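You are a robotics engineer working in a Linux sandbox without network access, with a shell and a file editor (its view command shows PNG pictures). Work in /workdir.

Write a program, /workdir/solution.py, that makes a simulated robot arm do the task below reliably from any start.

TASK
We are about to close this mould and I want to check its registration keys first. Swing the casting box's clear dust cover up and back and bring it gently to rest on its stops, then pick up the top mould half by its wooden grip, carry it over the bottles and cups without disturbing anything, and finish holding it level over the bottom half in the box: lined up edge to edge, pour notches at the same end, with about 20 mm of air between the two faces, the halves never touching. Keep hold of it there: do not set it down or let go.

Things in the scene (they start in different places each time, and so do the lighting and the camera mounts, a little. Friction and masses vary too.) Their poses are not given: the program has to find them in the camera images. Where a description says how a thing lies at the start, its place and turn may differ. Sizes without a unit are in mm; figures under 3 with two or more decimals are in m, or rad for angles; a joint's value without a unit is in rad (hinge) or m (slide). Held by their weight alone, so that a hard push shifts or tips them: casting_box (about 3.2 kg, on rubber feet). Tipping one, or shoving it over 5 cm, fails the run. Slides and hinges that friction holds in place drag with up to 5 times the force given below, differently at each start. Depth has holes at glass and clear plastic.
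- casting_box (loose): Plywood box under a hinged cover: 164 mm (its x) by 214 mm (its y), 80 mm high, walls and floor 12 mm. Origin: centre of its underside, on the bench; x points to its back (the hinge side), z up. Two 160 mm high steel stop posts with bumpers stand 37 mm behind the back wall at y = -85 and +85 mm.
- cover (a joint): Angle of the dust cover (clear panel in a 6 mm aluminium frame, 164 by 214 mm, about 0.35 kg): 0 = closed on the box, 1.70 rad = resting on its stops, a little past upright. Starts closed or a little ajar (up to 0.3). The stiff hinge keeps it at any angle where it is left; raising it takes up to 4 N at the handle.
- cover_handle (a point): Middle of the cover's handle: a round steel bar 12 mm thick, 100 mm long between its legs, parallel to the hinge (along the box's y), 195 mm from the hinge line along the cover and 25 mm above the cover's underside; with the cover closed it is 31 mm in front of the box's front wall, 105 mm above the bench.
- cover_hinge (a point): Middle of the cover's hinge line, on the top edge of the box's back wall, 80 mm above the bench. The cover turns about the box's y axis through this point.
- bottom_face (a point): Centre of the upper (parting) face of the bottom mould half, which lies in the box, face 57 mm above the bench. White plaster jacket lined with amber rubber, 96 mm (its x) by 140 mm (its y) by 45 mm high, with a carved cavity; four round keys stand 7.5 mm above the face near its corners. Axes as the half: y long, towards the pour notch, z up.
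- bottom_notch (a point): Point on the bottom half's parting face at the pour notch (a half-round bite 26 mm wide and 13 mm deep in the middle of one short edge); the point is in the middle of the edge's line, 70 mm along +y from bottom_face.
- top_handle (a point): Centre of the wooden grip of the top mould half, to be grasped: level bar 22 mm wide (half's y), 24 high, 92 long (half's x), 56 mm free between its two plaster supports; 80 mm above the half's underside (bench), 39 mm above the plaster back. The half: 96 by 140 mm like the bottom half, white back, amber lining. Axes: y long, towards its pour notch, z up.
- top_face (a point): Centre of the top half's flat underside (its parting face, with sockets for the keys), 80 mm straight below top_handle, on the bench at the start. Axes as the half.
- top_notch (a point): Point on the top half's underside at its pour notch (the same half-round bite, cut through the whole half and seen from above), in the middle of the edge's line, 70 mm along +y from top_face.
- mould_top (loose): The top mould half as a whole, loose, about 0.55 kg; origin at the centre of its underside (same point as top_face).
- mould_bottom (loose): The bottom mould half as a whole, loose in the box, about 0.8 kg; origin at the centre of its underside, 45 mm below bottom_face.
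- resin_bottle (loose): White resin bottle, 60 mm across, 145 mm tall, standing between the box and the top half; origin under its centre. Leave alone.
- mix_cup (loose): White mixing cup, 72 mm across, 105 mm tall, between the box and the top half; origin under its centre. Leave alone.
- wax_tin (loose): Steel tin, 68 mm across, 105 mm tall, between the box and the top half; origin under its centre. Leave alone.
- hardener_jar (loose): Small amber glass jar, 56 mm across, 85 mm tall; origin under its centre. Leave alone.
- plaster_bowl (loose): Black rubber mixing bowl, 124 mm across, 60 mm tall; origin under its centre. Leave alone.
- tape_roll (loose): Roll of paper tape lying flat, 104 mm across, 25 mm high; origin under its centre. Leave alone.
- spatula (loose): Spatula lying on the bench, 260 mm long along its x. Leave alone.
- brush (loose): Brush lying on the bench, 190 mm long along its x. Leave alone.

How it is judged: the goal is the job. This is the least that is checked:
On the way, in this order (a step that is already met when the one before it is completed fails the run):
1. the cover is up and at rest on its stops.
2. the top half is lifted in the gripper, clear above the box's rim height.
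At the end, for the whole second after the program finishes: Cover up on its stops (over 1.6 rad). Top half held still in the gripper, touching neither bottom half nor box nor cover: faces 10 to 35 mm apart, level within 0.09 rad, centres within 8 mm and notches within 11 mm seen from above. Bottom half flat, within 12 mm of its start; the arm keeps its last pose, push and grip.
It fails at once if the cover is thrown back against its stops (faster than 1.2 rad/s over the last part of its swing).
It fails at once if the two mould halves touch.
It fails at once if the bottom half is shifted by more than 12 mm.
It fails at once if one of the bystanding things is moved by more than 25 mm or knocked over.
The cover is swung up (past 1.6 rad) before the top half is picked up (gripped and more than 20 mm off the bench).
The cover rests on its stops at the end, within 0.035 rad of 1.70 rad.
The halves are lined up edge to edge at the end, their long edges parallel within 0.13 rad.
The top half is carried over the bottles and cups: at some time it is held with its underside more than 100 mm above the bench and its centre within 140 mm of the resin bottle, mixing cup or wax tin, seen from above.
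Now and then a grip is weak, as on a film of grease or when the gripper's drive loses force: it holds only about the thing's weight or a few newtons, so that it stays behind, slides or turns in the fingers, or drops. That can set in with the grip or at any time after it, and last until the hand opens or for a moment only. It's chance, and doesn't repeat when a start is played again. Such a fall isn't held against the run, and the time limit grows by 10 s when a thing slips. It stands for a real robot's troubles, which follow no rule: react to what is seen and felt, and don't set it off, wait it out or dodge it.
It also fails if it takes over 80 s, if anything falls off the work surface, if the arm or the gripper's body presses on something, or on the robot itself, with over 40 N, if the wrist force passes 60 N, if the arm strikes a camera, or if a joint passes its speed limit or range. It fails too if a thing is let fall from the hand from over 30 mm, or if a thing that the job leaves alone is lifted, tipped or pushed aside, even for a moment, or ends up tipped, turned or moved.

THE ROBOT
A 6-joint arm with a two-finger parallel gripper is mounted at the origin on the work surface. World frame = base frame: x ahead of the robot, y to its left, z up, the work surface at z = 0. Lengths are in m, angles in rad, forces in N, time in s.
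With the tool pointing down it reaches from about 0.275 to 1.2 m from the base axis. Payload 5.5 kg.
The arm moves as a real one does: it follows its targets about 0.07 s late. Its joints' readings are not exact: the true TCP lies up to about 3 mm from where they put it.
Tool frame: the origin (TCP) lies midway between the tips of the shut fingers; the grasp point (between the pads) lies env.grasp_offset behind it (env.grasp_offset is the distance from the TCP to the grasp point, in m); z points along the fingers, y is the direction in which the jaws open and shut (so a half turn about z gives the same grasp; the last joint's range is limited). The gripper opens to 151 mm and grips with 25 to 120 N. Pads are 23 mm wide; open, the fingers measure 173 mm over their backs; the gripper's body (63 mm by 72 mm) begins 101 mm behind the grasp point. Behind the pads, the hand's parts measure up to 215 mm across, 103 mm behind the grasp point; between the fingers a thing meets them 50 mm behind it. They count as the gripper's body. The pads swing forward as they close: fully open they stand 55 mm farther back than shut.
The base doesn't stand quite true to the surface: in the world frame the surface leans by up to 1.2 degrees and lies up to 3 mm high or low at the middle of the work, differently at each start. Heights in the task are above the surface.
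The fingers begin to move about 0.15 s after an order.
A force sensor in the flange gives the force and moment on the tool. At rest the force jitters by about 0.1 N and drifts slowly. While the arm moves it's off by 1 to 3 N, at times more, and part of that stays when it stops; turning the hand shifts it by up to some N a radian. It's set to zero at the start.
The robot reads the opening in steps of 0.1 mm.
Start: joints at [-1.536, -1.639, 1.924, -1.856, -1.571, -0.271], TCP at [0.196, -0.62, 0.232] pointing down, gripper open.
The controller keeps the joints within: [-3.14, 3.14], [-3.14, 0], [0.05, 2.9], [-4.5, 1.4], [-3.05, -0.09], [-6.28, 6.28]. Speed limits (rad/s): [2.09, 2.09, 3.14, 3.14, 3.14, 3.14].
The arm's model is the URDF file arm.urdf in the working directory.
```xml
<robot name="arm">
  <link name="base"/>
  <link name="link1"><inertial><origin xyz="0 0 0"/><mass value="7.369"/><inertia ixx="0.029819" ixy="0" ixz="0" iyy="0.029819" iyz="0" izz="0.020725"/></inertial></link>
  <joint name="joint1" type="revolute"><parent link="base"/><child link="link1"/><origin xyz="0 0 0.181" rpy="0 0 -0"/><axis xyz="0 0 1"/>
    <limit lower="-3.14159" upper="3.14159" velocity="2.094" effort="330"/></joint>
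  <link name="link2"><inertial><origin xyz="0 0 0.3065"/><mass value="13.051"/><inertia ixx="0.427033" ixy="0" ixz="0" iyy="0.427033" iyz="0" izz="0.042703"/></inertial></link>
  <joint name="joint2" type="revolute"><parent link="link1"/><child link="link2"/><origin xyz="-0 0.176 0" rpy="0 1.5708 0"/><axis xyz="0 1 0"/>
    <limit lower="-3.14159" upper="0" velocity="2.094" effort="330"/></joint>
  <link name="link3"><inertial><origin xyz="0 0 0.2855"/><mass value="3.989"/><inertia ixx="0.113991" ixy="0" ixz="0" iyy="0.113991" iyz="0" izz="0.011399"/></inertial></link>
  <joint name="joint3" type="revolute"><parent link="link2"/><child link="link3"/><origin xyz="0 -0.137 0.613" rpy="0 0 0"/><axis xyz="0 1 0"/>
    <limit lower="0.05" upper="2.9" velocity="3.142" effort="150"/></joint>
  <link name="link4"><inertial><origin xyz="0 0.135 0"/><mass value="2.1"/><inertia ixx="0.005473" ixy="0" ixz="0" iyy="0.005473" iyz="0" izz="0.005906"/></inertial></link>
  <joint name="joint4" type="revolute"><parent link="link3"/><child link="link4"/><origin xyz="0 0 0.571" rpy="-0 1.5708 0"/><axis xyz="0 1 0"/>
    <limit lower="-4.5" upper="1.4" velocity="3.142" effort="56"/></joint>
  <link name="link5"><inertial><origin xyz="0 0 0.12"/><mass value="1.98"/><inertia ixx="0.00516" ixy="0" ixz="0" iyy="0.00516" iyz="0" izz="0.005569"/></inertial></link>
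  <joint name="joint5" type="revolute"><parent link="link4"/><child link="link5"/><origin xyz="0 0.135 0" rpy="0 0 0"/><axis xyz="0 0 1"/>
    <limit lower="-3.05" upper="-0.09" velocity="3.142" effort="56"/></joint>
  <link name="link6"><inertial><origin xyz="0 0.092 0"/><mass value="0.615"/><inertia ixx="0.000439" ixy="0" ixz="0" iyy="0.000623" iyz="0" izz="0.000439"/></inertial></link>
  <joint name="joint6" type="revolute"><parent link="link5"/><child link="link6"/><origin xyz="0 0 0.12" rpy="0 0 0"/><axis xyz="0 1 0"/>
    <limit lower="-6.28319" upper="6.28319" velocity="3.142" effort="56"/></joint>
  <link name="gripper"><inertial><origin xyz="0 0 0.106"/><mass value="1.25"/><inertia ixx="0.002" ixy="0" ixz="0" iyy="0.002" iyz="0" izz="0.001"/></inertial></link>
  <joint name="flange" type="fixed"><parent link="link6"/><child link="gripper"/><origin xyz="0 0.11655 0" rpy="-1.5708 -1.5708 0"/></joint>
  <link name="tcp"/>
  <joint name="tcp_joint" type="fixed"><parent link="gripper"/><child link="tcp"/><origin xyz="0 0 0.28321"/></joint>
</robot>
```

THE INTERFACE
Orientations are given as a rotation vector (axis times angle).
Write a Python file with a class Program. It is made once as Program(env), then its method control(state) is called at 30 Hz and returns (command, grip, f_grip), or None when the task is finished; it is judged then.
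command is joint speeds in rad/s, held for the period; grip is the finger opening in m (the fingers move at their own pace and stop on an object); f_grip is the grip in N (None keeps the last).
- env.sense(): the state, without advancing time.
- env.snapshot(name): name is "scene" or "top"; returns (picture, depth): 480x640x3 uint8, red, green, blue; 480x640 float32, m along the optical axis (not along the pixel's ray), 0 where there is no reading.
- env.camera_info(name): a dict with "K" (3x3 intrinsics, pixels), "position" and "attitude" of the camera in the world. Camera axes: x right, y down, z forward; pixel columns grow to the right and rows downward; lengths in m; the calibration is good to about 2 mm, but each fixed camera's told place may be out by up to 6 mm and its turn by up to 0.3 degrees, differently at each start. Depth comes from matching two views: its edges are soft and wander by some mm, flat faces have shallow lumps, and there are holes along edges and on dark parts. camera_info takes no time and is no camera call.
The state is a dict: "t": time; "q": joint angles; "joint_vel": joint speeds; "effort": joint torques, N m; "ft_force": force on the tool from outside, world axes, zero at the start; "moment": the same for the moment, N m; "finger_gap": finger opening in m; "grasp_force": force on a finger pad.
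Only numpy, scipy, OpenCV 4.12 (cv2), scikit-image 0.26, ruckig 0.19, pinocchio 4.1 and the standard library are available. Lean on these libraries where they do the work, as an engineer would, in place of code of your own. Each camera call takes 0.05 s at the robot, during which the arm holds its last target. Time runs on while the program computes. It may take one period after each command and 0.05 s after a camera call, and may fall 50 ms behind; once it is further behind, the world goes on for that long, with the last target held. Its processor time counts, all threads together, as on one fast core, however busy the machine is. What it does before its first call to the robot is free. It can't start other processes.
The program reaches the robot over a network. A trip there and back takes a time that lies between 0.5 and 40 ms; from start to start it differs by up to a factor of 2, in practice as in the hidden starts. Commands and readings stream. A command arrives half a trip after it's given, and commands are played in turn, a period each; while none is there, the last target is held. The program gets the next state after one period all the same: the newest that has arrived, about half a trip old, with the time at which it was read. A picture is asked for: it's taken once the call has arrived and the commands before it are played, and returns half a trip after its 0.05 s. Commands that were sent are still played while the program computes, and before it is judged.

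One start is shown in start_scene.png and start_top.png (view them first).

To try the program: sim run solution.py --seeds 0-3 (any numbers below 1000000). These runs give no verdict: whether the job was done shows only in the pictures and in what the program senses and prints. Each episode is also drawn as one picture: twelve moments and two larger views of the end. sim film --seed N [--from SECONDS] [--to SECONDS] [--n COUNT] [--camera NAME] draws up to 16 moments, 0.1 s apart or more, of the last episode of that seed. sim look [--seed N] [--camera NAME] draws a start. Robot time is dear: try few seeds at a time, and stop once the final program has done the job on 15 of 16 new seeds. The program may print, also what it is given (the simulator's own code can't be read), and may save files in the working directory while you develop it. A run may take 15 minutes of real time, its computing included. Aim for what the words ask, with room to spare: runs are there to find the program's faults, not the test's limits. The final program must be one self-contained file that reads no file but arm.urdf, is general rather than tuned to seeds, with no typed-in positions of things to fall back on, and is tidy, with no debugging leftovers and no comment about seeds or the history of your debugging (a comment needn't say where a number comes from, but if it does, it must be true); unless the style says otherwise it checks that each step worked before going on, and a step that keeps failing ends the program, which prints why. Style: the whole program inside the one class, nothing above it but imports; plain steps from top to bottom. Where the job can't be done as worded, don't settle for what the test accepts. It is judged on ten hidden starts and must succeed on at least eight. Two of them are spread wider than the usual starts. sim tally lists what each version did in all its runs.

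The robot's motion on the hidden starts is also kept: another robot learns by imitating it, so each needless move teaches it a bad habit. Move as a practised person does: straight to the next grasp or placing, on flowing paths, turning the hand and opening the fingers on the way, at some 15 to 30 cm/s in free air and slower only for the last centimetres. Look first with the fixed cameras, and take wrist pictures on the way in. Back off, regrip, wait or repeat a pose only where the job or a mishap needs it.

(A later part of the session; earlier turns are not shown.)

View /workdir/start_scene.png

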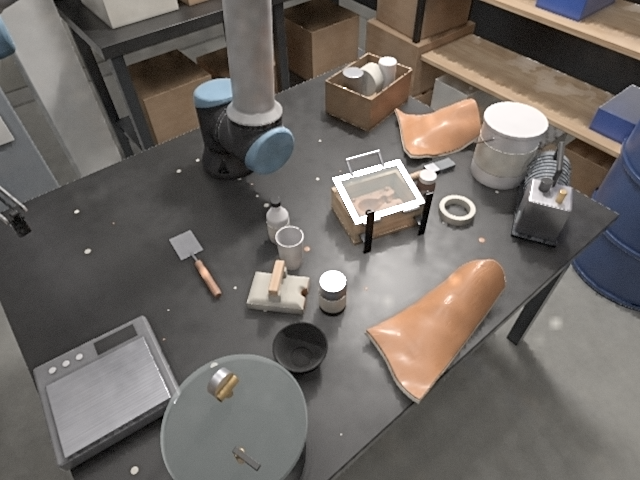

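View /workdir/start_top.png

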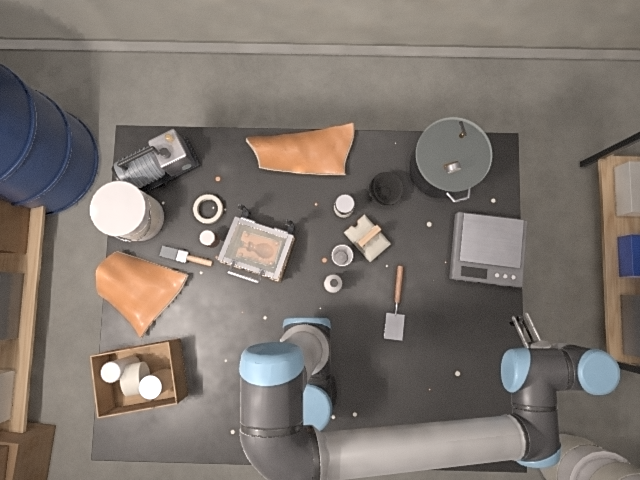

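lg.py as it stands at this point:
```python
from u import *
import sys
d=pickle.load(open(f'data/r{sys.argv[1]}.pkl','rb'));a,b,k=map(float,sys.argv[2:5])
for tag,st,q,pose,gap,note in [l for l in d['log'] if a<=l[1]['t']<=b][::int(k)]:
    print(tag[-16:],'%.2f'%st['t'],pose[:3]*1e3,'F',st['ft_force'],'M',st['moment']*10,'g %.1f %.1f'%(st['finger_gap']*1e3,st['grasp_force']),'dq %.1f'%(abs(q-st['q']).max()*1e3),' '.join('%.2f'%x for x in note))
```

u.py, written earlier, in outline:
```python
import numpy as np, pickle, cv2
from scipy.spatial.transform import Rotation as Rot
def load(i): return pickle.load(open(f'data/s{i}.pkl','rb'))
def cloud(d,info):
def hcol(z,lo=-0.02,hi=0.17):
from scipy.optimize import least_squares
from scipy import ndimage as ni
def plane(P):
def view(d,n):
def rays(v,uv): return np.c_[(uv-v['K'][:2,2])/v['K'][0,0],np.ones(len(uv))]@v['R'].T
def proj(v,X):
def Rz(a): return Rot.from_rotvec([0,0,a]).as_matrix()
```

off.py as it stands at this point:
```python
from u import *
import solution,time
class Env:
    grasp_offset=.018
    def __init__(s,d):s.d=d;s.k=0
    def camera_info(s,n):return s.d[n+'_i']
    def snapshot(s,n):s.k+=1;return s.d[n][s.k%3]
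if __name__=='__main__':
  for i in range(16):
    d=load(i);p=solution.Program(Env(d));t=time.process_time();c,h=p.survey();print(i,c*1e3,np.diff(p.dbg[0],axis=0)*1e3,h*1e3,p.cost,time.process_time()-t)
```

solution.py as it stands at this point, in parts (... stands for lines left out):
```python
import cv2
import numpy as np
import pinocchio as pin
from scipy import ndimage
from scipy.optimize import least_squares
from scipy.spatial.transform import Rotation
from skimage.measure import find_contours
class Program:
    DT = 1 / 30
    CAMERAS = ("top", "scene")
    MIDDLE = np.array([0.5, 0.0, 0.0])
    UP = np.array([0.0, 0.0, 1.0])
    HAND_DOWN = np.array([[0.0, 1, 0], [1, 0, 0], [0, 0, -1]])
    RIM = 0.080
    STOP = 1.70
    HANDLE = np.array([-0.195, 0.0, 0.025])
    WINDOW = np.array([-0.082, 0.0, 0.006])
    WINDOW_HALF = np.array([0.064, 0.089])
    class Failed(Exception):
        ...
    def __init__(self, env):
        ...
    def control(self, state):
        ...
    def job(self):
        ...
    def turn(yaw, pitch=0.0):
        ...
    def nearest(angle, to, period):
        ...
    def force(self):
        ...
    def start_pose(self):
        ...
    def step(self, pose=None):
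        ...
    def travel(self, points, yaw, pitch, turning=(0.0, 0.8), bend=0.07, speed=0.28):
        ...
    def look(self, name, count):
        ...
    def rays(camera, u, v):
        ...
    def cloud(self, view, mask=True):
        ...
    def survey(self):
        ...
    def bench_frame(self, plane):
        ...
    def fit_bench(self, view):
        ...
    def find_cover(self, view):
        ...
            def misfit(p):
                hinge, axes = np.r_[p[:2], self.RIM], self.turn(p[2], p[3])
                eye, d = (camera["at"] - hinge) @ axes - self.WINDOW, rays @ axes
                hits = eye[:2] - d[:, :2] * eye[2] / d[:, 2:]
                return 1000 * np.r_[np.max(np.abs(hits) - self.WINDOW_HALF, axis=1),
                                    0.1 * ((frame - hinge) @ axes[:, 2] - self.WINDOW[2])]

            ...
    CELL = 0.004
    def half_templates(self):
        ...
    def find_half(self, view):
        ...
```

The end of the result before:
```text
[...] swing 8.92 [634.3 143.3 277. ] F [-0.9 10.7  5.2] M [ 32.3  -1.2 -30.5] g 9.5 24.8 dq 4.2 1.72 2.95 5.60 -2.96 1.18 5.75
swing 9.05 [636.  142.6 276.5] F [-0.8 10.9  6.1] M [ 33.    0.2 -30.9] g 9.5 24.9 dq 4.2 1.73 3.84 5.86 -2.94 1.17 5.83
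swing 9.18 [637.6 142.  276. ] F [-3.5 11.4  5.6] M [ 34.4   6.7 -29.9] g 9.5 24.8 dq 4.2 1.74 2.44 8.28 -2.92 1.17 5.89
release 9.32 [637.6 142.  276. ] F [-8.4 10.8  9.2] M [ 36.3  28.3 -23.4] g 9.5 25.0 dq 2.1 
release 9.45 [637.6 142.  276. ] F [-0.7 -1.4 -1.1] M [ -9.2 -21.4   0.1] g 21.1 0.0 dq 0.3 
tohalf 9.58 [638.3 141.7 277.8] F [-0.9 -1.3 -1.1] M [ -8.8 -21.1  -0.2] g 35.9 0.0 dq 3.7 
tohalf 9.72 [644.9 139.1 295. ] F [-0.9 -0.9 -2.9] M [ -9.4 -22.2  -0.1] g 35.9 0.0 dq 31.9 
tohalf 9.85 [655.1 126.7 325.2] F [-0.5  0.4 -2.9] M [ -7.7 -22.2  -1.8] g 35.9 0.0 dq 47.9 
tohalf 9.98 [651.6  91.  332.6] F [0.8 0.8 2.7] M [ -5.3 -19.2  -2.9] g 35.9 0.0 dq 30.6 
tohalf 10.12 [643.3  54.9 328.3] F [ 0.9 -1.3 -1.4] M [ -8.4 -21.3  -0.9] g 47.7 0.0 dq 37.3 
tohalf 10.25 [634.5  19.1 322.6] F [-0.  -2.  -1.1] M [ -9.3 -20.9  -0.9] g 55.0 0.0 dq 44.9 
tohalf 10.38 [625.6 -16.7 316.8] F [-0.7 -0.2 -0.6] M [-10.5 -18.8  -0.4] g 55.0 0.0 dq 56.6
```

```bash
cd /workdir; python lg.py 1 4.5 10 8; cat > v.py <<'E'
from u import *
rows=[]
for i in range(3):
    d=pickle.load(open(f'data/r{i}.pkl','rb'));c=d['log'][-1][3][:3];r=[]
    for k in (4,6,8,10,12,14):
        _,n,(im,dp),_=d['shots'][k];cam=d['cams'][n];v=dict(K=cam['K'],R=cam['R'],c=cam['at']);u=proj(v,np.r_[c[:2],.11]).astype(int)
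        r.append(cv2.resize(im[u[1]-53:u[1]+53,u[0]-53:u[0]+53,::-1],(318*2,318*2),interpolation=cv2.INTER_CUBIC))
    rows.append(r)
cv2.imwrite('a.png',np.vstack([np.hstack([r[k] for r in rows]) for k in (0,3)]))
cv2.imwrite('b.png',np.vstack([np.hstack([r[k] for r in rows]) for k in (4,5)]))
E
python v.py
```

View /workdir/a.png

View /workdir/b.png

```text
close 4.53 [477.4  56.5 156.5] F [-14.3  -1.7  10.3] M [-7.5 59.8  0.3] g 12.7 8.5 dq 0.9 
close 4.79 [476.3  56.4 156.7] F [-1.1 -0.9 -3.4] M [-4.  -1.6  0.4] g 10.0 24.8 dq 0.4 
swing 5.06 [477.6  56.5 159.7] F [-0.  -1.3 -7.7] M [-5.3 -9.7  0.7] g 9.9 24.9 dq 10.0 0.27 -2.47 6.75 -1.57 -0.22 0.18
swing 5.33 [487.5  57.9 179.6] F [-3.3 -1.9 -7.6] M [-6.1  0.1  0.9] g 9.9 24.9 dq 37.0 0.39 -0.27 8.04 -1.52 -0.21 0.16
swing 5.59 [510.4  61.1 212.3] F [-10.4  -1.   -2.7] M [-5.4 31.2  0.2] g 9.9 25.2 dq 54.2 0.59 6.55 8.81 -1.66 -0.23 0.27
swing 5.86 [540.5  65.3 241.3] F [-11.1  -1.1   0.9] M [-1.6 34.2 -1.1] g 9.9 25.0 dq 55.8 0.80 7.83 8.40 -2.26 -0.31 0.94
swing 6.12 [576.   70.3 263.4] F [-10.3   0.8   3.2] M [ 1.2 33.5 -2.7] g 9.9 24.8 dq 57.2 1.02 7.55 8.01 -2.73 -0.38 1.77
swing 6.39 [615.3  75.7 277.4] F [-9.7  1.5  6.5] M [ 2.4 32.3 -4.2] g 9.9 24.8 dq 58.4 1.23 8.76 8.11 -3.02 -0.42 2.71
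swing 6.66 [656.7  81.5 282.8] F [-7.8  0.8  8.9] M [ 2.5 32.1 -5. ] g 9.9 24.7 dq 59.6 1.44 9.27 8.07 -3.12 -0.43 3.79
swing 6.92 [684.7  85.4 282. ] F [-4.2  2.1  9.3] M [ 2.9 25.5 -5.5] g 9.9 24.5 dq 31.1 1.59 9.00 5.68 -3.00 -0.42 5.15
swing 7.19 [696.7  87.1 280.6] F [-4.6  1.2  4.7] M [ 2.8 13.5 -4.5] g 9.8 24.6 dq 13.6 1.65 4.09 5.69 -2.87 -0.40 5.86
swing 7.46 [701.8  87.8 279.7] F [-4.5  0.7  3.8] M [ 2.6  9.2 -4. ] g 9.8 24.7 dq 6.0 1.67 3.05 5.51 -2.82 -0.39 6.12
swing 7.72 [705.4  88.3 278.9] F [-3.9  0.6  3.5] M [ 2.3  9.  -3.7] g 9.8 24.7 dq 5.5 1.69 2.81 4.98 -2.80 -0.39 6.19
swing 7.99 [708.9  88.8 278.1] F [-3.7  0.5  4.2] M [ 2.2  8.8 -3.4] g 9.8 24.7 dq 5.6 1.71 3.38 5.05 -2.76 -0.39 6.33
swing 8.26 [712.5  89.3 277.2] F [-7.1  0.2  4.1] M [ 0.8 17.5 -3.3] g 9.8 24.9 dq 5.5 1.73 2.19 8.28 -2.73 -0.38 6.45
release 8.53 [712.5  89.3 277.2] F [ 1.2  0.1 -1.8] M [  3.2 -23.3   0.2] g 21.3 0.0 dq 0.4 
tohalf 8.79 [720.2  90.4 296.2] F [ 0.3  0.3 -4.6] M [  3.5 -24.3   0.1] g 35.9 0.0 dq 38.6 
tohalf 9.06 [714.7  49.9 330.4] F [5.1 1.5 1.3] M [  4.4 -21.1  -1.1] g 35.9 0.0 dq 46.3 
tohalf 9.32 [679.6 -14.2 315.1] F [ 1.6  0.5 -1.7] M [  3.2 -21.9   0.2] g 55.0 0.0 dq 86.3 
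tohalf 9.59 [644.3 -78.  299.1] F [ 1.3  1.1 -0.2] M [  2.4 -16.3   0.1] g 55.0 0.0 dq 105.6 
tohalf 9.86 [ 609.  -141.8  283.1] F [ 1.  -0.1 -0. ] M [ 1.4 -9.   0.1] g 55.0 0.0 dq 92.4
```

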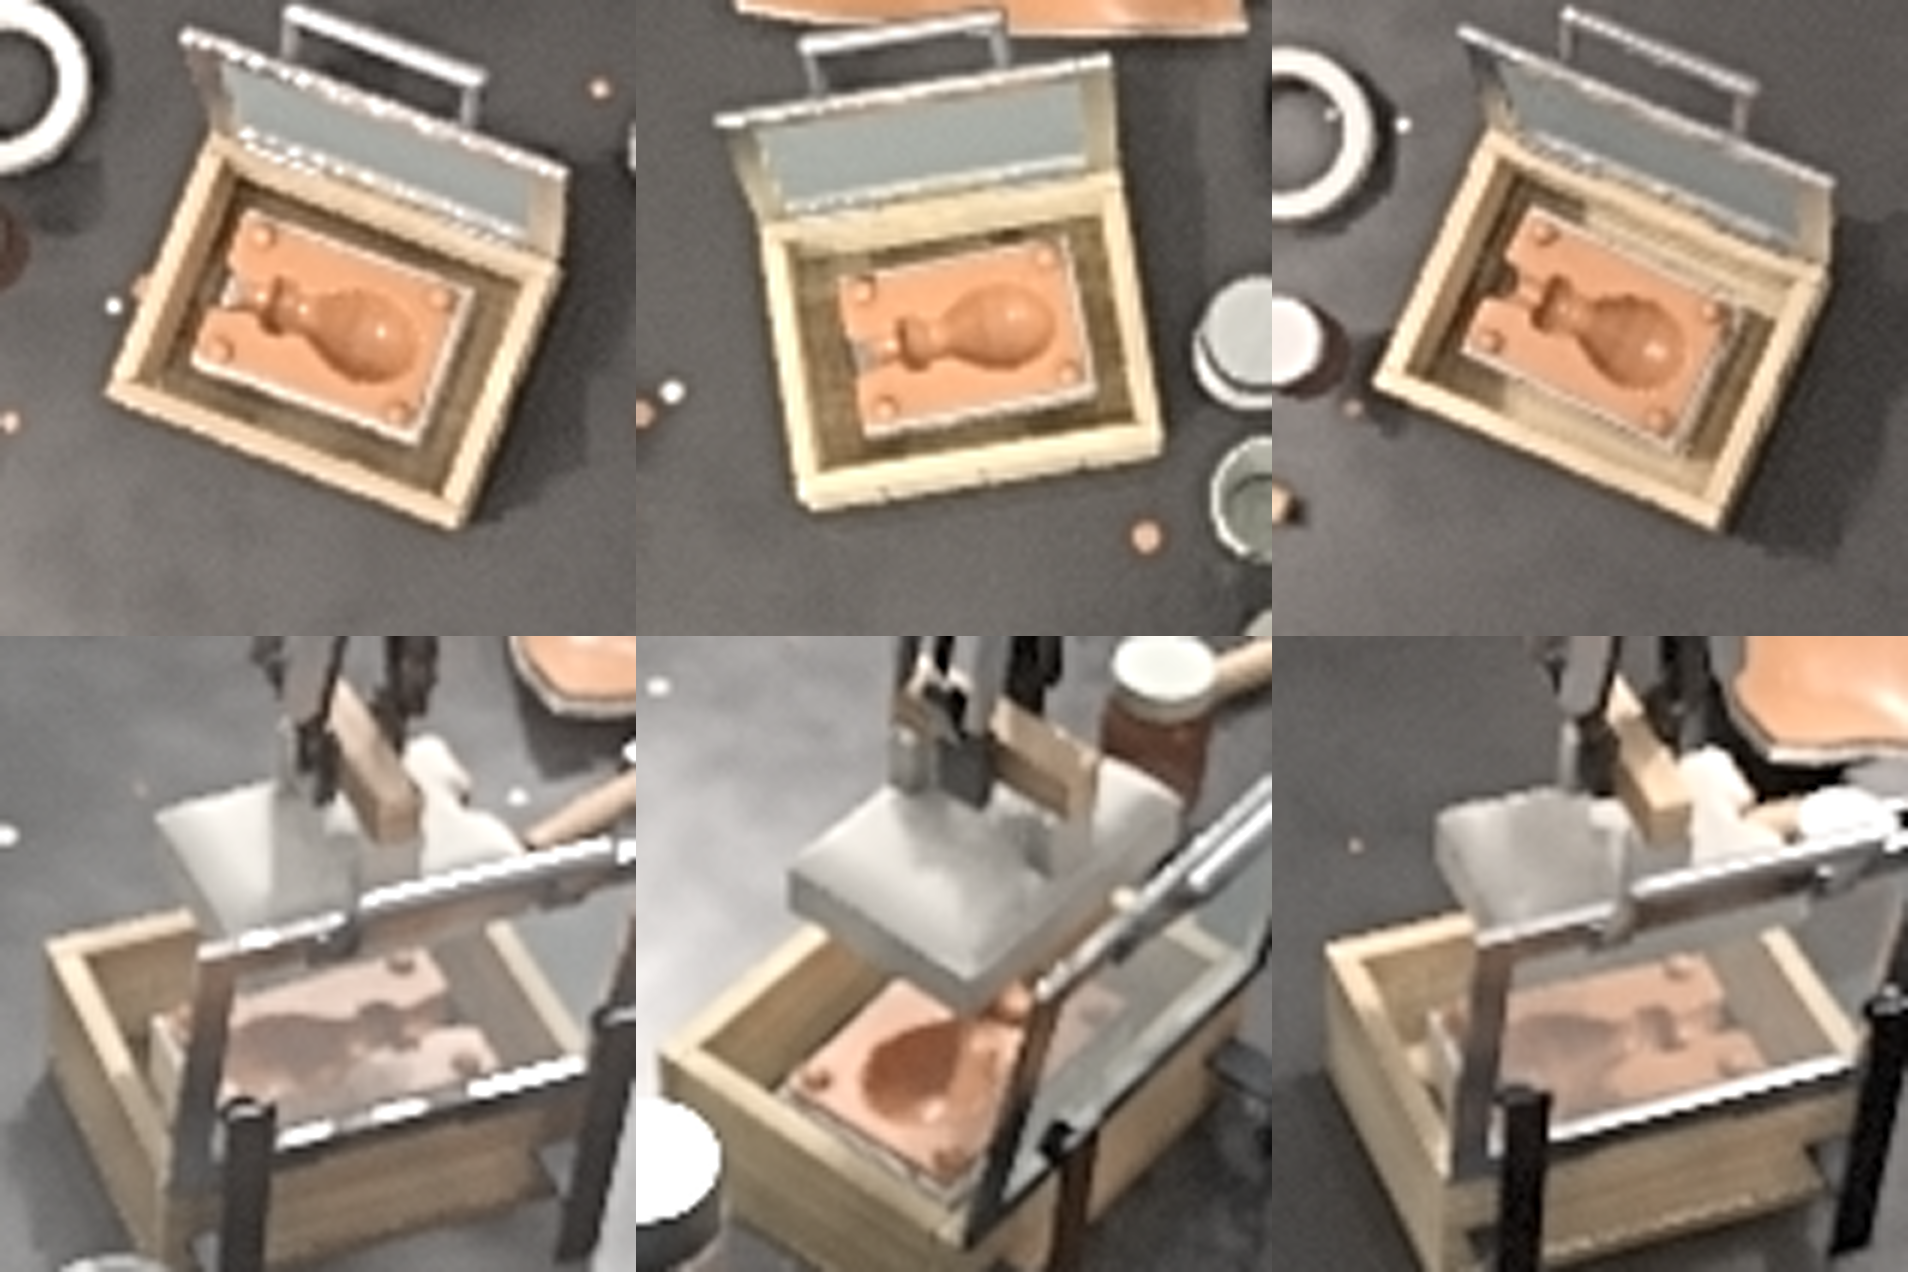

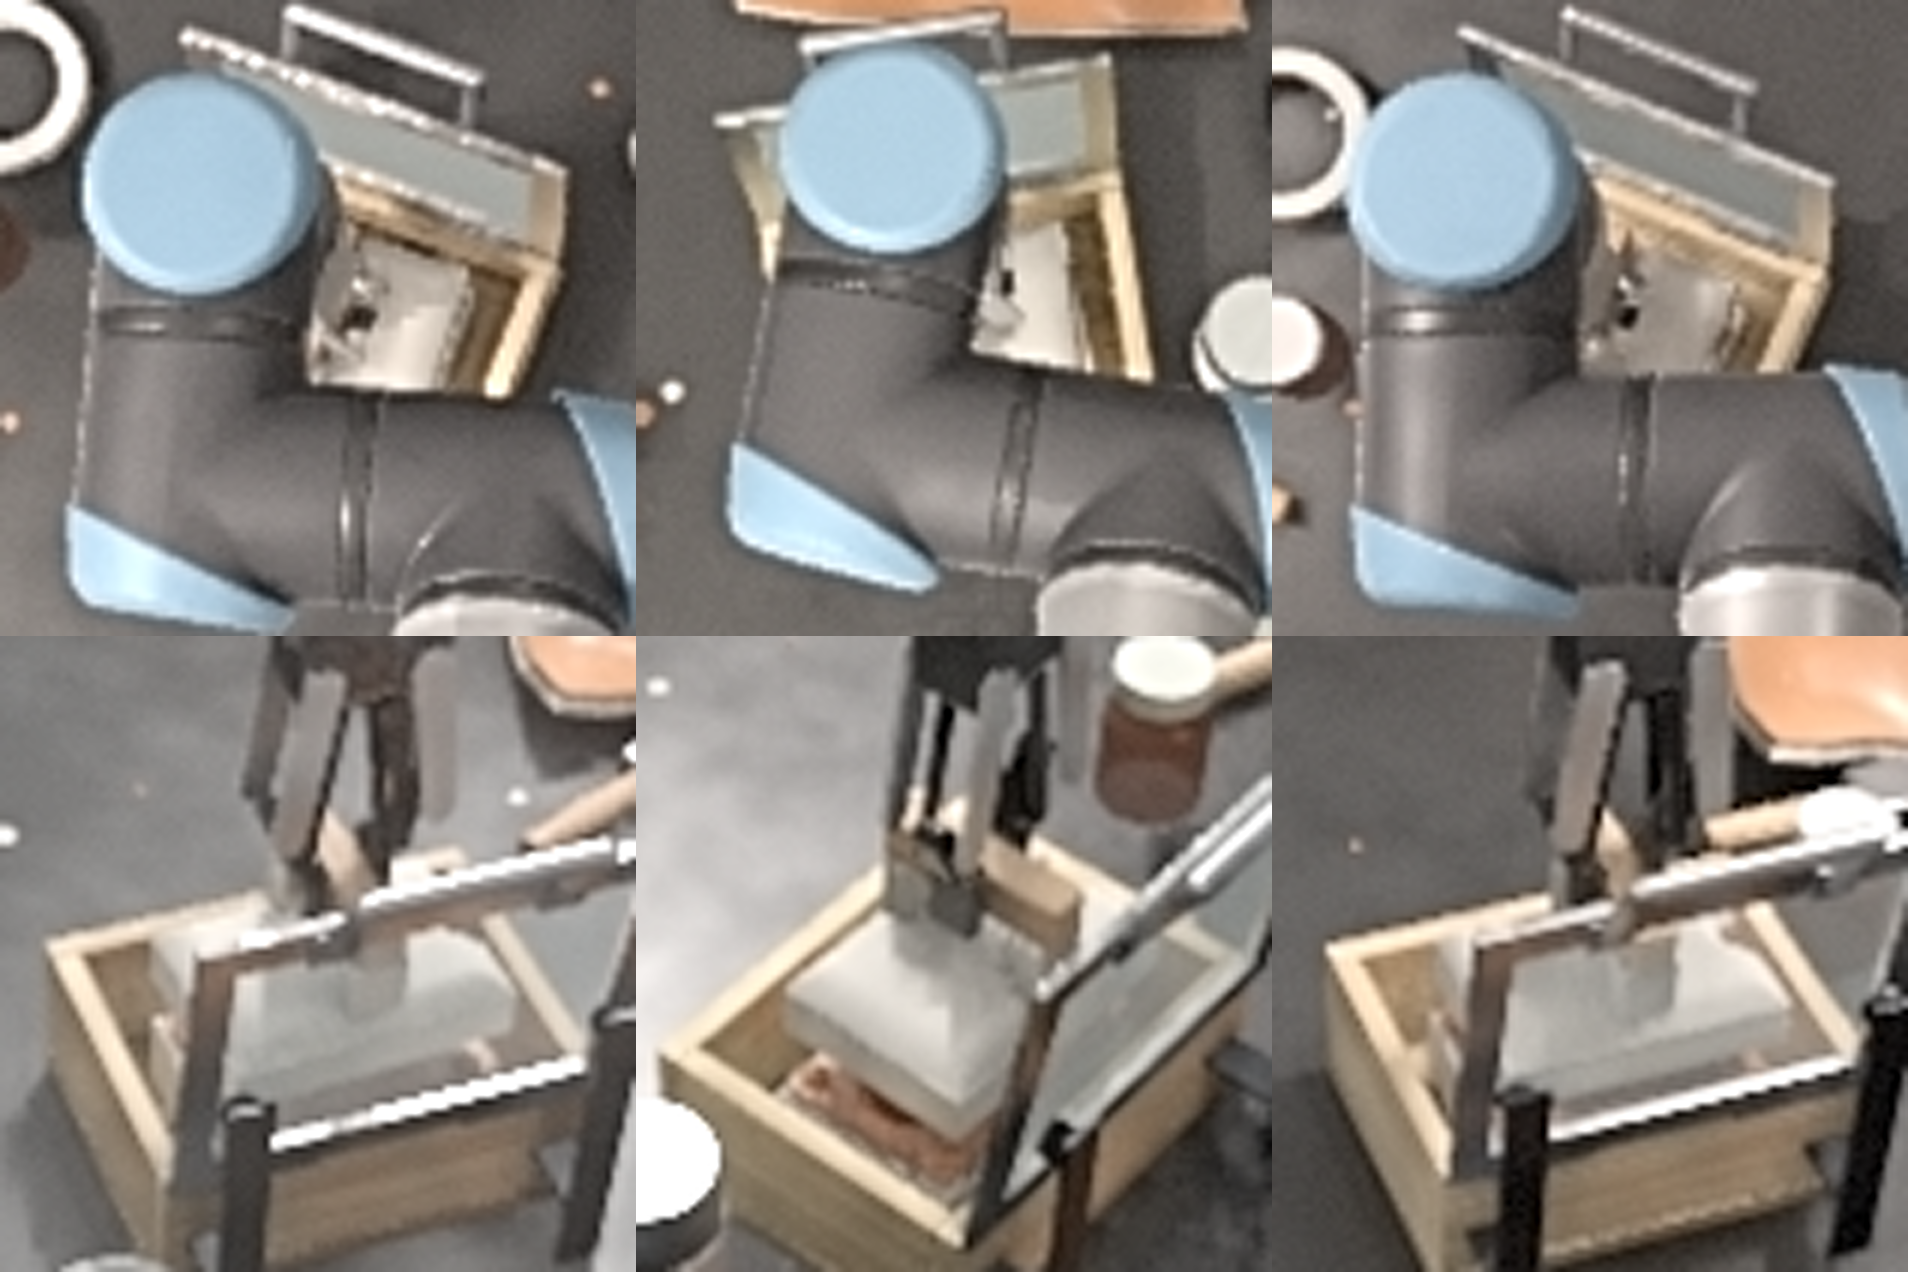

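```bash
cd /workdir; cp solution.py v1.py; python - <<'E'
s=open('solution.py').read()
s=s.replace("""                hits = eye[:2] - d[:, :2] * eye[2] / d[:, 2:]
                return 1000 * np.r_[np.max(np.abs(hits) - self.WINDOW_HALF, axis=1),""","""                hits = [eye[:2] - d[:, :2] * (eye[2] + sunk) / d[:, 2:] for sunk in (0, self.SUNK)]
                return 1000 * np.r_[np.max(np.abs(hits) - self.WINDOW_HALF, axis=(0, 2)),""")
s+='''
    SUNK = 0.0015
    BLOCKS = (((0.048, 0.070, 0.0), (0.048, 0.070, 0.024), (0.033, 0.055, 0.041)),
              ((0.046, 0.011, 0.068), (0.046, 0.011, 0.092)))

    def half_model(self):
        from scipy.spatial import ConvexHull
        faces, edges = [], []
        for rings in self.BLOCKS:
            hull = ConvexHull([(i * x, j * y, z) for x, y, z in rings for i in (-1, 1) for j in (-1, 1)])
            faces.append(np.unique(hull.equations.round(6), axis=0))
            for f, g in ((f, g) for f, others in enumerate(hull.neighbors) for g in others if f < g):
                m, n = hull.equations[[f, g], :3]
                a, b = hull.points[np.intersect1d(*hull.simplices[[f, g]])]
                length = np.linalg.norm(b - a)
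                if m @ n < 0.999:
                    edges += [(a + (b - a) * s / length, (b - a) / length, m, n) for s in np.arange(0.005, length - 0.004, 0.004)]
        edges = np.array(edges)
        return faces, edges[(np.abs(edges[:, 0, 0]) > 0.016) | (edges[:, 0, 1] < 0.05)]

    @staticmethod
    def project(camera, points):
        local = (points - camera["at"]) @ camera["R"]
        return (local @ camera["K"].T)[..., :2] / local[..., 2:]

    @staticmethod
    def sample(image, pixels):
        return cv2.remap(image, pixels.astype(np.float32), None, cv2.INTER_CUBIC)

    @staticmethod
    def frame(pose):
        return pose[:3], pin.rpy.rpyToMatrix(pose[3:])

    def match_edges(self, camera, image, points, tangents, reach):
        pixels = self.project(camera, points)
        normals = (self.project(camera, points + 0.001 * tangents) - pixels)[:, ::-1] * (1, -1)
        normals /= np.linalg.norm(normals, axis=1, keepdims=True)
        offsets = np.linspace(-reach, reach, 25)
        line = pixels[:, None] + offsets[:, None] * normals[:, None]
        change = self.sample(image, line + 0.6 * normals[:, None]) - self.sample(image, line - 0.6 * normals[:, None])
        contrast = np.linalg.norm(np.atleast_3d(change), axis=2)
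        best = contrast.argmax(axis=1)
        weight = np.clip(contrast.max(axis=1) / 30, 0, 1) * (best > 0) * (best < len(offsets) - 1)
        found = pixels + offsets[best, None] * normals
        return lambda moved: weight * np.sum((self.project(camera, moved) - found) * normals, axis=1)

    def half_distance(self, points, pose):
        at, axes = self.frame(pose)
        local = (points - at) @ axes
        return np.min([np.max(local @ f[:, :3].T + f[:, 3], axis=1) for f in self.faces], axis=0)

    def fit_half(self, views, guess, rounds=((0.02, 0), (0.008, 0), (0.006, 2.0), (0.006, 1.5), (0.006, 1.2))):
        pose = np.array(guess, float)
        clouds = []
        for view in views:
            smooth = cv2.morphologyEx(view["depth"], cv2.MORPH_GRADIENT, np.ones((3, 3))) < 0.016
            clouds.append(self.cloud(view, smooth))
        cloud = np.vstack(clouds)
        cloud = cloud[(np.linalg.norm(cloud - pose[:3], axis=1) < 0.14) & (cloud[:, 2] > 0.012)]
        for band, reach in rounds:
            at, axes = self.frame(pose)
            points = cloud[np.abs(self.half_distance(cloud, pose)) < band]
            matches = []
            for view in views if reach else ():
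                camera = view["camera"]
                spots, tangents, m, n = (self.edges @ axes.T).transpose(1, 0, 2)
                spots = spots + at
                sight = camera["at"] - spots
                facing = np.array([np.sum(sight * k, axis=1) > 0 for k in (m, n)])
                sharp = np.abs(self.edges[:, 0, 2] - 0.036) > 0.008
                seen = ndimage.map_coordinates(view["depth"], self.project(camera, spots).T[::-1], order=0)
                shown = np.where(sharp, facing[0] | facing[1], facing[0] ^ facing[1]) & ((seen == 0) | (seen > -sight @ camera["R"][:, 2] - 0.012))
                matches.append((self.edges[shown, 0], self.match_edges(camera, view["colour"], spots[shown], tangents[shown], reach)))

            def misfit(p):
                at, axes = self.frame(p)
                return np.concatenate([self.half_distance(points, p) / 0.004, (p - guess) * (100, 100, 100, 30, 30, 30)]
                                      + [match(spots @ axes.T + at) / 0.4 for spots, match in matches])

            fit = least_squares(misfit, pose, loss="cauchy", x_scale=(1, 1, 1, 20, 20, 20), ftol=1e-3, max_nfev=12)
            pose = fit.x
        self.fit = fit, len(points), matches
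        return pose
'''
open('solution.py','w').write(s)
E
cat > o2.py <<'E'
from off import *
P=solution.Program
for sunk in (.0015,.003):
    P.SUNK=sunk;o=[];ps=[]
    for i in range(16):
        p=P(Env(load(i)));c,h=p.survey();o.append(np.diff(p.dbg[0],axis=0)[0]*1e3);ps.append((p,h))
    print(sunk,np.mean(o,0),np.std(o,0))
for h1,ins in((.018,.015),(.02,.015),(.022,.012),(.022,.015),(.022,.018),(.024,.012),(.024,.015),(.026,.012),(.026,.015)):
    P.BLOCKS=(((0.048, 0.070, 0.0), (0.048, 0.070, h1), (0.048-ins, 0.07-ins, 0.041)),P.BLOCKS[1]);o=[]
    for p,h in ps:
        p.faces,p.edges=p.half_model();g=np.r_[h[:2],0,0,0,h[2]];t=time.process_time()
        a=p.fit_half(p.dbg[1][:1],g);b=p.fit_half(p.dbg[1][1:],g);f,n,_=p.fit
        o.append(np.r_[b-a,a[2:5],b[2:5],abs(f.fun[:n]).mean(),abs(f.fun[n+6:]).mean(),time.process_time()-t]*1e3)
    print(h1,ins,np.mean(o,0),'\n      sd',np.std(o,0))
E
python o2.py
```

```text
0.0015 [-0.2 -2.3 -3.4 -7.4] [5.6 4.9 6.1 4.8]
0.003 [-0.7 -2.3 -3.6  5.1] [5.6 4.9 6.2 5.1]
0.018 0.015 [  4.1   1.   -0.6   2.1  14.7  -1.6  -0.3  -0.1  -3.4  -0.9   2.   11.3 443.8 638.3 520.2] 
      sd [  2.3   2.4   1.   19.2  46.3  12.8   1.   16.3  44.9   0.9  22.3  26.7  31.4 126.8 103.3]
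0.02 0.015 [  3.7   1.   -0.5   1.6  21.2  -1.5  -0.3   0.7  -2.4  -0.9   2.3  18.8 435.4 678.7 472.5] 
      sd [  2.2   2.5   1.1  18.6  51.9  10.7   1.   16.   45.1   0.9  21.7  29.9  26.8 154.3  88.6]
0.022 0.012 [  1.2   1.7   0.1   3.2  18.4   1.7  -0.9   2.6  -2.7  -0.8   5.8  15.8 401.3 765.2 593.4] 
      sd [  2.4   2.4   1.1  22.2  51.9  15.8   1.   16.   42.5   1.1  18.   26.1  29.4 138.9  82.6]
0.022 0.015 [  2.4   1.1  -0.3  -0.1  21.8  -0.2  -0.4   1.6  -2.4  -0.7   1.5  19.3 433.3 725.5 640.6] 
      sd [  2.4   2.5   1.2  19.5  52.   13.    1.   15.3  43.6   1.2  19.9  31.7  30.1 155.  122.3]
0.022 0.018 [  3.2   0.9  -0.4   1.8  20.9  -2.7   0.1   0.6  -3.   -0.3   2.5  18.  479.3 706.8 560.2] 
      sd [  2.4   2.6   1.3  22.   52.1  14.1   1.   15.8  44.8   1.3  26.8  40.   36.3 129.1 122.9]
0.024 0.012 [  0.2   2.1   0.4  -0.6  18.3  -1.6  -1.    3.3  -5.2  -0.5   2.7  13.2 404.7 824.6 526.3] 
      sd [  2.2   2.1   1.1  20.8  48.6  12.3   1.   15.6  40.4   1.1  15.9  28.5  33.8 145.4 100. ]
0.024 0.015 [  1.3   1.4   0.1   1.2  18.6   0.1  -0.5   2.8  -2.7  -0.4   3.9  15.9 426.5 795.1 641.5] 
      sd [  2.1   2.1   1.1  17.9  50.4  14.1   1.   15.1  41.8   1.1  17.6  31.8  33.5 133.2 133.4]
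0.026 0.012 [ -0.8   2.3   0.8  -1.4  12.   -1.4  -1.1   4.2  -3.7  -0.3   2.8   8.3 404.7 845.6 623.2] 
      sd [  2.3   1.9   1.   24.2  41.2   9.9   1.   15.   38.    0.9  15.4  19.   34.7 122.   64.2]
0.026 0.015 [  0.4   1.9   0.4  -2.3  14.   -1.8  -0.7   3.6  -3.4  -0.2   1.3  10.6 417.4 823.  551.2] 
      sd [  2.    1.9   1.   17.7  47.7  10.3   1.   14.7  39.8   1.   13.9  30.8  33.5 113.3  93.2]
```

```bash
cd /workdir; sed -i 's/SUNK = 0.0015/SUNK = 0.0025\n    PRIOR = (100, 100, 100, 30, 30, 30)/; s/(p - guess) \* (100, 100, 100, 30, 30, 30)/(p - guess) * self.PRIOR/' solution.py
cat > o3.py <<'E'
from off import *
P=solution.Program;P.PRIOR=(10,10,1e5,1e4,1e4,3);ims=[]
for i in (0,3,7,10,12,15):
    p=P(Env(load(i)));c,h=p.survey();p.faces,p.edges=p.half_model();g=np.r_[h[:2],0,0,0,h[2]]
    for k,v in enumerate(p.dbg[1]):
        a=p.fit_half([v],g);at,ax=p.frame(a);w=(24,34)[k]+4;u=p.project(v['camera'],at+[0,0,.04]).astype(int)-w;S=480/(2*w)
        im=cv2.resize(v['colour'][u[1]:u[1]+2*w,u[0]:u[0]+2*w,::-1],(480,480),interpolation=cv2.INTER_CUBIC).clip(0,255).astype('u1')
        for q in (p.project(v['camera'],p.fit[2][0][0]@ax.T+at)-u+.5)*S: cv2.circle(im,tuple(q.astype(int).tolist()),1,(0,0,255),-1)
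        ims.append(im)
cv2.imwrite('a.png',np.vstack([np.hstack(ims[i*4:i*4+4]) for i in range(3)]))
E
python o3.py
```

View /workdir/a.png

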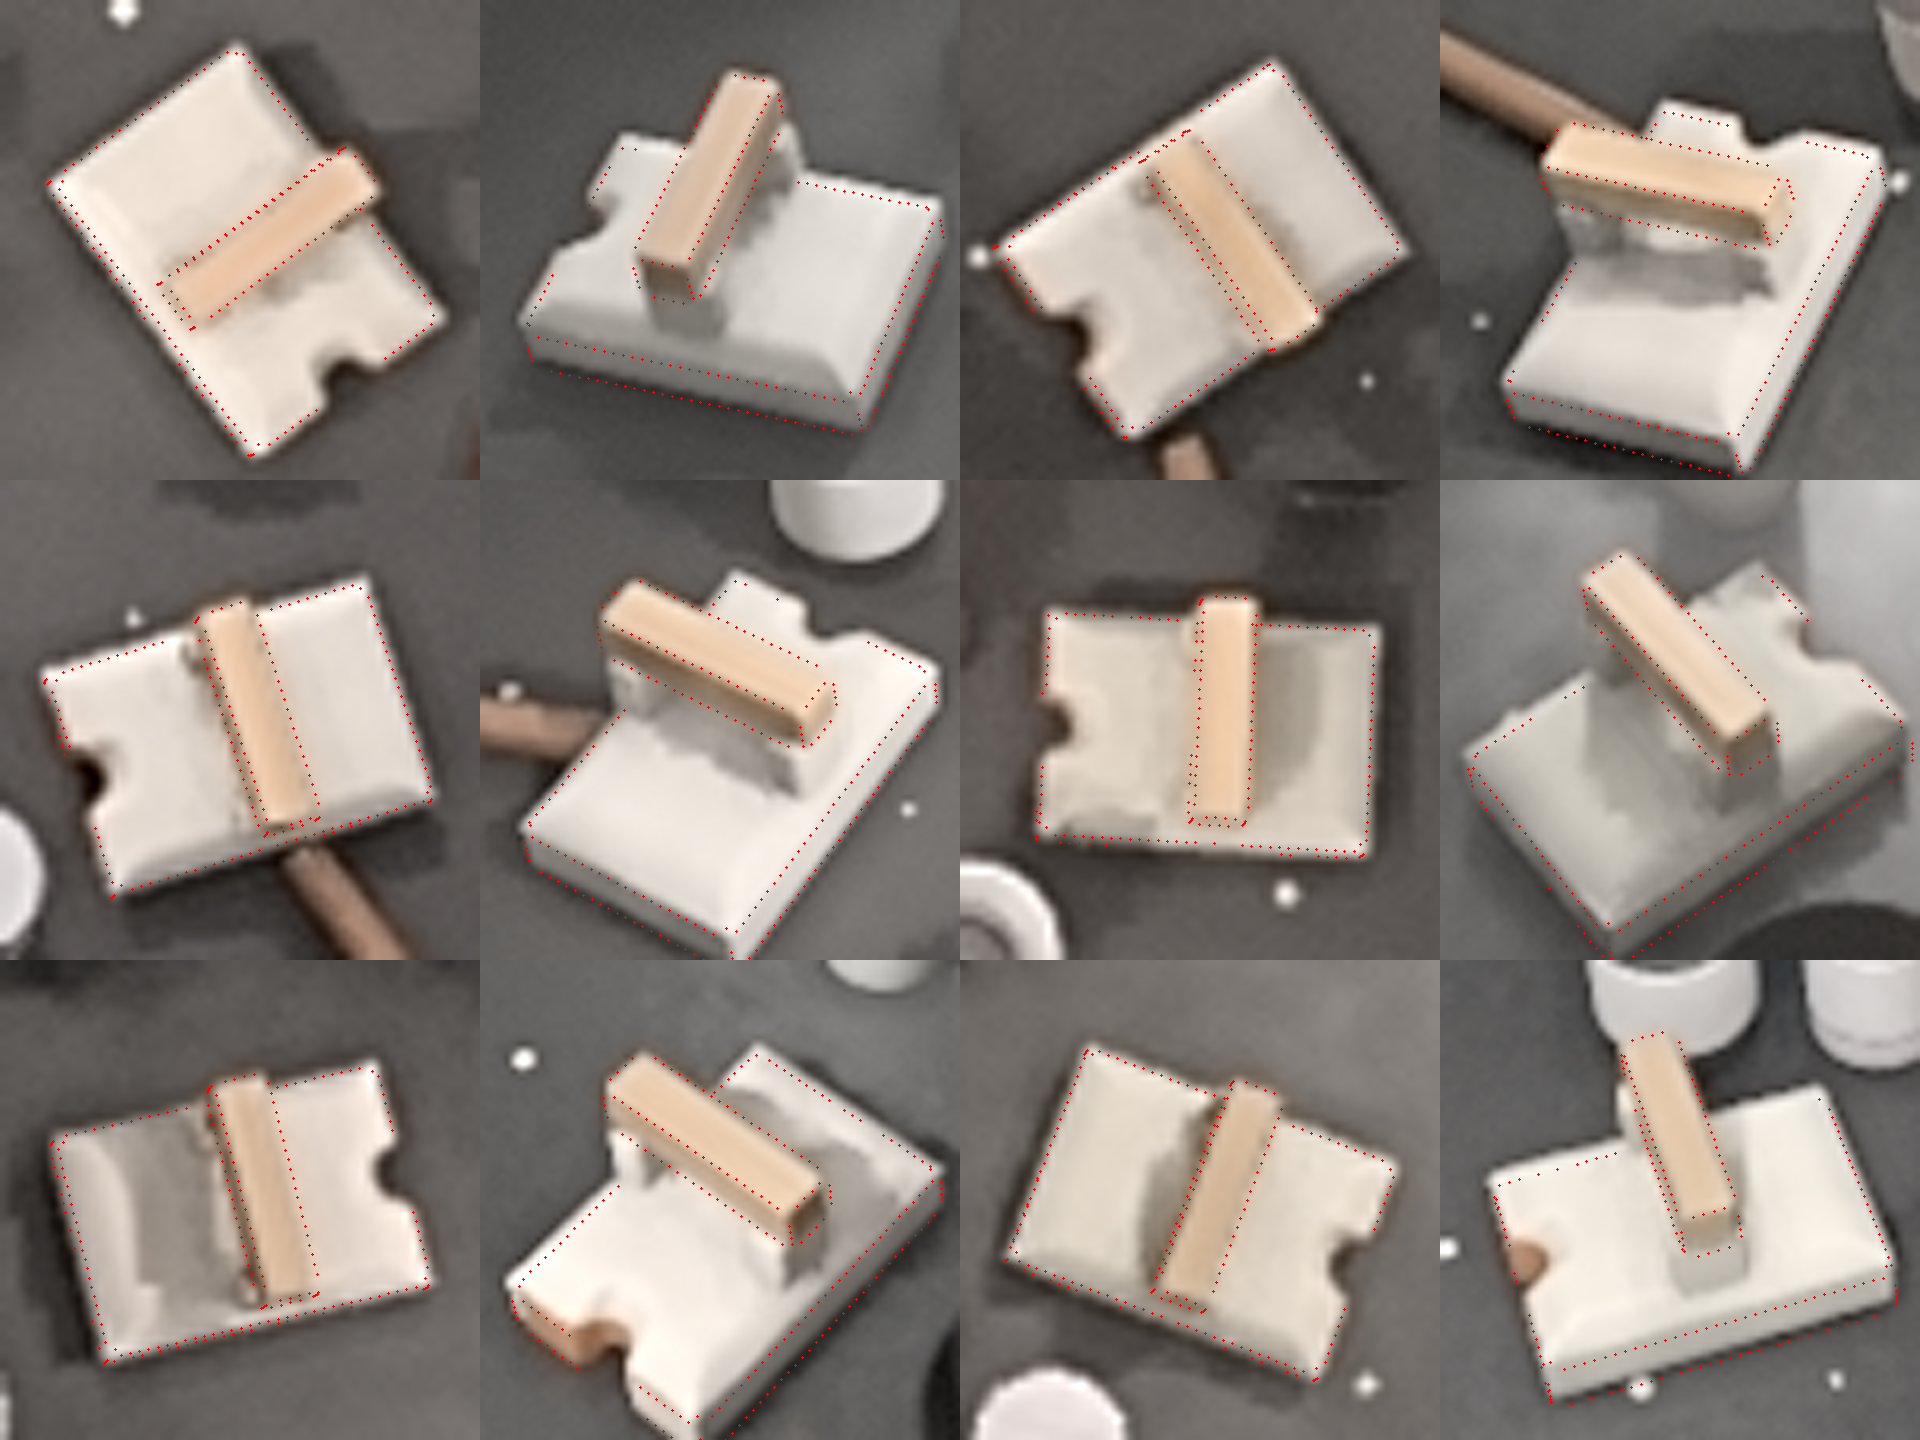

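```bash
cd /workdir; python - <<'E'
s=open('solution.py').read()
s=s.replace("np.where(sharp, facing[0] | facing[1], facing[0] ^ facing[1])","(facing[0] ^ facing[1])").replace('[:, 2] - 0.012))','[:, 2] - 0.025))')
s=s.replace("""            matches = []
            for view in views if""","""            if reach:
                points = points[np.all(np.abs((points - at) @ axes - (0, 0, 0.041)) < (0.028, 0.048, 0.01), axis=1)]
            matches = []
            for view in views if""").replace('cv2.morphologyEx(view["depth"], cv2.MORPH_GRADIENT','cv2.morphologyEx(cv2.medianBlur(view["depth"], 3), cv2.MORPH_GRADIENT').replace("< 0.016\n","< 0.012\n").replace("(0.006, 2.0), (0.006, 1.5), (0.006, 1.2)","(0.008, 2.0), (0.008, 1.5), (0.008, 1.2)")
open('solution.py','w').write(s)
E
cat > o2.py <<'E'
from off import *
P=solution.Program;ps=[]
for i in range(16):
    p=P(Env(load(i)));c,h=p.survey();ps.append((p,h))
for h0,h1,ins,g in((0,.022,.02,0),(0,.024,.02,0),(0,.026,.02,0),(0,.022,.02,.0007),(0,.024,.02,.0007),(0.002,.024,.02,.0007),(0.002,.022,.02,.0007),(0.002,.026,.02,.0007),(0.002,.024,.016,.0007),(0.002,.024,.024,.0007),(0.004,.024,.02,.0007)):
    P.BLOCKS=(((0.048+g, 0.070+g, h0), (0.048+g, 0.070+g, h1), (0.048-ins, 0.07-ins, 0.041)),P.BLOCKS[1]);o=[]
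    for p,h in ps:
        p.faces,p.edges=p.half_model();gs=np.r_[h[:2],0,0,0,h[2]];t=time.process_time()
        a=p.fit_half(p.dbg[1][:1],gs);f,n,_=p.fit;e=abs(f.fun[n+6:]).mean();b=p.fit_half(p.dbg[1][1:],gs);f,n,_=p.fit
        o.append(np.r_[b-a,a[2:5],b[2:5],e,abs(f.fun[n+6:]).mean(),time.process_time()-t]*1e3)
    print(h0,h1,ins,g,np.mean(o,0),'\n                   sd',np.std(o,0))
E
export OMP_NUM_THREADS=1 OPENBLAS_NUM_THREADS=1; python o2.py
```

```text
0 0.022 0.02 0 [ -3.2   4.   -0.6  -4.   24.2   1.   -0.6   4.6  -4.5  -1.2   0.6  19.7 629.5 599.2  88.7] 
                   sd [  2.6   2.7   1.5  35.1  41.7  17.3   1.1  21.3  22.1   1.1  29.   32.7 125.3 138.6   7.1]
0 0.024 0.02 0 [ -3.4   4.3  -0.6  -1.7  10.2  -1.6  -0.6   5.   -2.4  -1.2   3.3   7.8 591.3 598.4  97.5] 
                   sd [  2.7   2.3   1.5  32.4  45.4  17.5   1.1  21.5  25.8   1.2  28.7  32.7 128.8 141.   10.8]
0 0.026 0.02 0 [ -3.9   4.4  -0.4  -6.8  15.   -2.7  -0.6   3.5  -2.9  -1.1  -3.3  12.1 586.2 598.8  90.3] 
                   sd [  2.1   1.5   1.3  29.7  42.9  14.6   1.2  20.   26.4   0.9  19.8  23.8 150.9  92.2   5.4]
0 0.022 0.02 0.0007 [ -3.5   4.7  -0.5  -5.8  25.  -11.9  -0.6   5.8  -3.8  -1.1   0.   21.2 574.9 537.7 103.5] 
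                   sd [  3.1   2.2   1.5  35.7  52.4  20.    1.1  22.9  25.8   1.1  27.5  34.  137.2 120.    7.3]
0 0.024 0.02 0.0007 [ -4.4   4.6  -0.5  -5.2  18.4  -4.9  -0.7   5.4  -2.8  -1.1   0.2  15.6 584.8 572.1 104.8] 
                   sd [  2.6   1.9   1.5  31.9  44.2  10.4   1.2  21.5  26.7   1.   23.1  22.2 155.2  92.5   9.5]
0.002 0.024 0.02 0.0007 [ -3.8   4.4  -0.5  -3.1  15.2  -7.5  -0.7   4.8  -4.4  -1.2   1.7  10.8 575.1 595.5 101. ] 
                   sd [  2.5   1.8   1.5  30.1  50.6  11.7   1.2  20.6  26.6   1.   22.6  30.6 143.8  95.    6. ]
0.002 0.022 0.02 0.0007 [ -3.2   4.1  -0.6  -4.   19.1  -2.   -0.6   5.   -3.7  -1.3   1.   15.4 567.1 572.2 103. ] 
                   sd [  2.5   2.8   1.6  34.6  53.   15.9   1.2  21.9  24.9   1.1  26.   33.1 147.  142.4   8.1]
0.002 0.026 0.02 0.0007 [ -3.6   4.2  -0.5  -6.9   9.2  -0.8  -0.7   3.9   1.   -1.2  -2.9  10.1 577.8 575.4 100.1] 
                   sd [  2.2   1.4   1.3  27.4  43.4  11.2   1.2  19.4  36.7   0.9  17.6  15.8 140.4  91.8   9.8]
0.002 0.024 0.016 0.0007 [ -4.    4.4  -0.4  -6.7   8.8  -5.6  -0.7   5.2   0.1  -1.   -1.5   8.8 568.6 598.4 102.3] 
                   sd [  2.5   2.    1.3  32.4  54.4  11.9   1.2  21.2  37.    0.9  21.1  27.6 147.3  95.2   8.1]
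0.002 0.024 0.024 0.0007 [ -2.8   3.7  -0.7   0.2  -0.5   1.1  -0.4   1.4   8.2  -1.    1.6   7.7 528.1 555.5 106.6] 
                   sd [  2.8   2.8   1.6  33.   68.6  19.5   1.1  21.6  49.8   1.2  28.4  30.6 114.9 112.   14. ]
0.004 0.024 0.02 0.0007 [ -3.1   4.2  -0.5  -4.1  15.3  -1.4  -0.7   3.5  -5.   -1.2  -0.6  10.3 566.2 666.3  94.8] 
                   sd [  2.    2.    1.6  34.5  49.8  15.2   1.2  19.9  25.5   1.   25.9  32.9 136.7 131.2  15. ]
```

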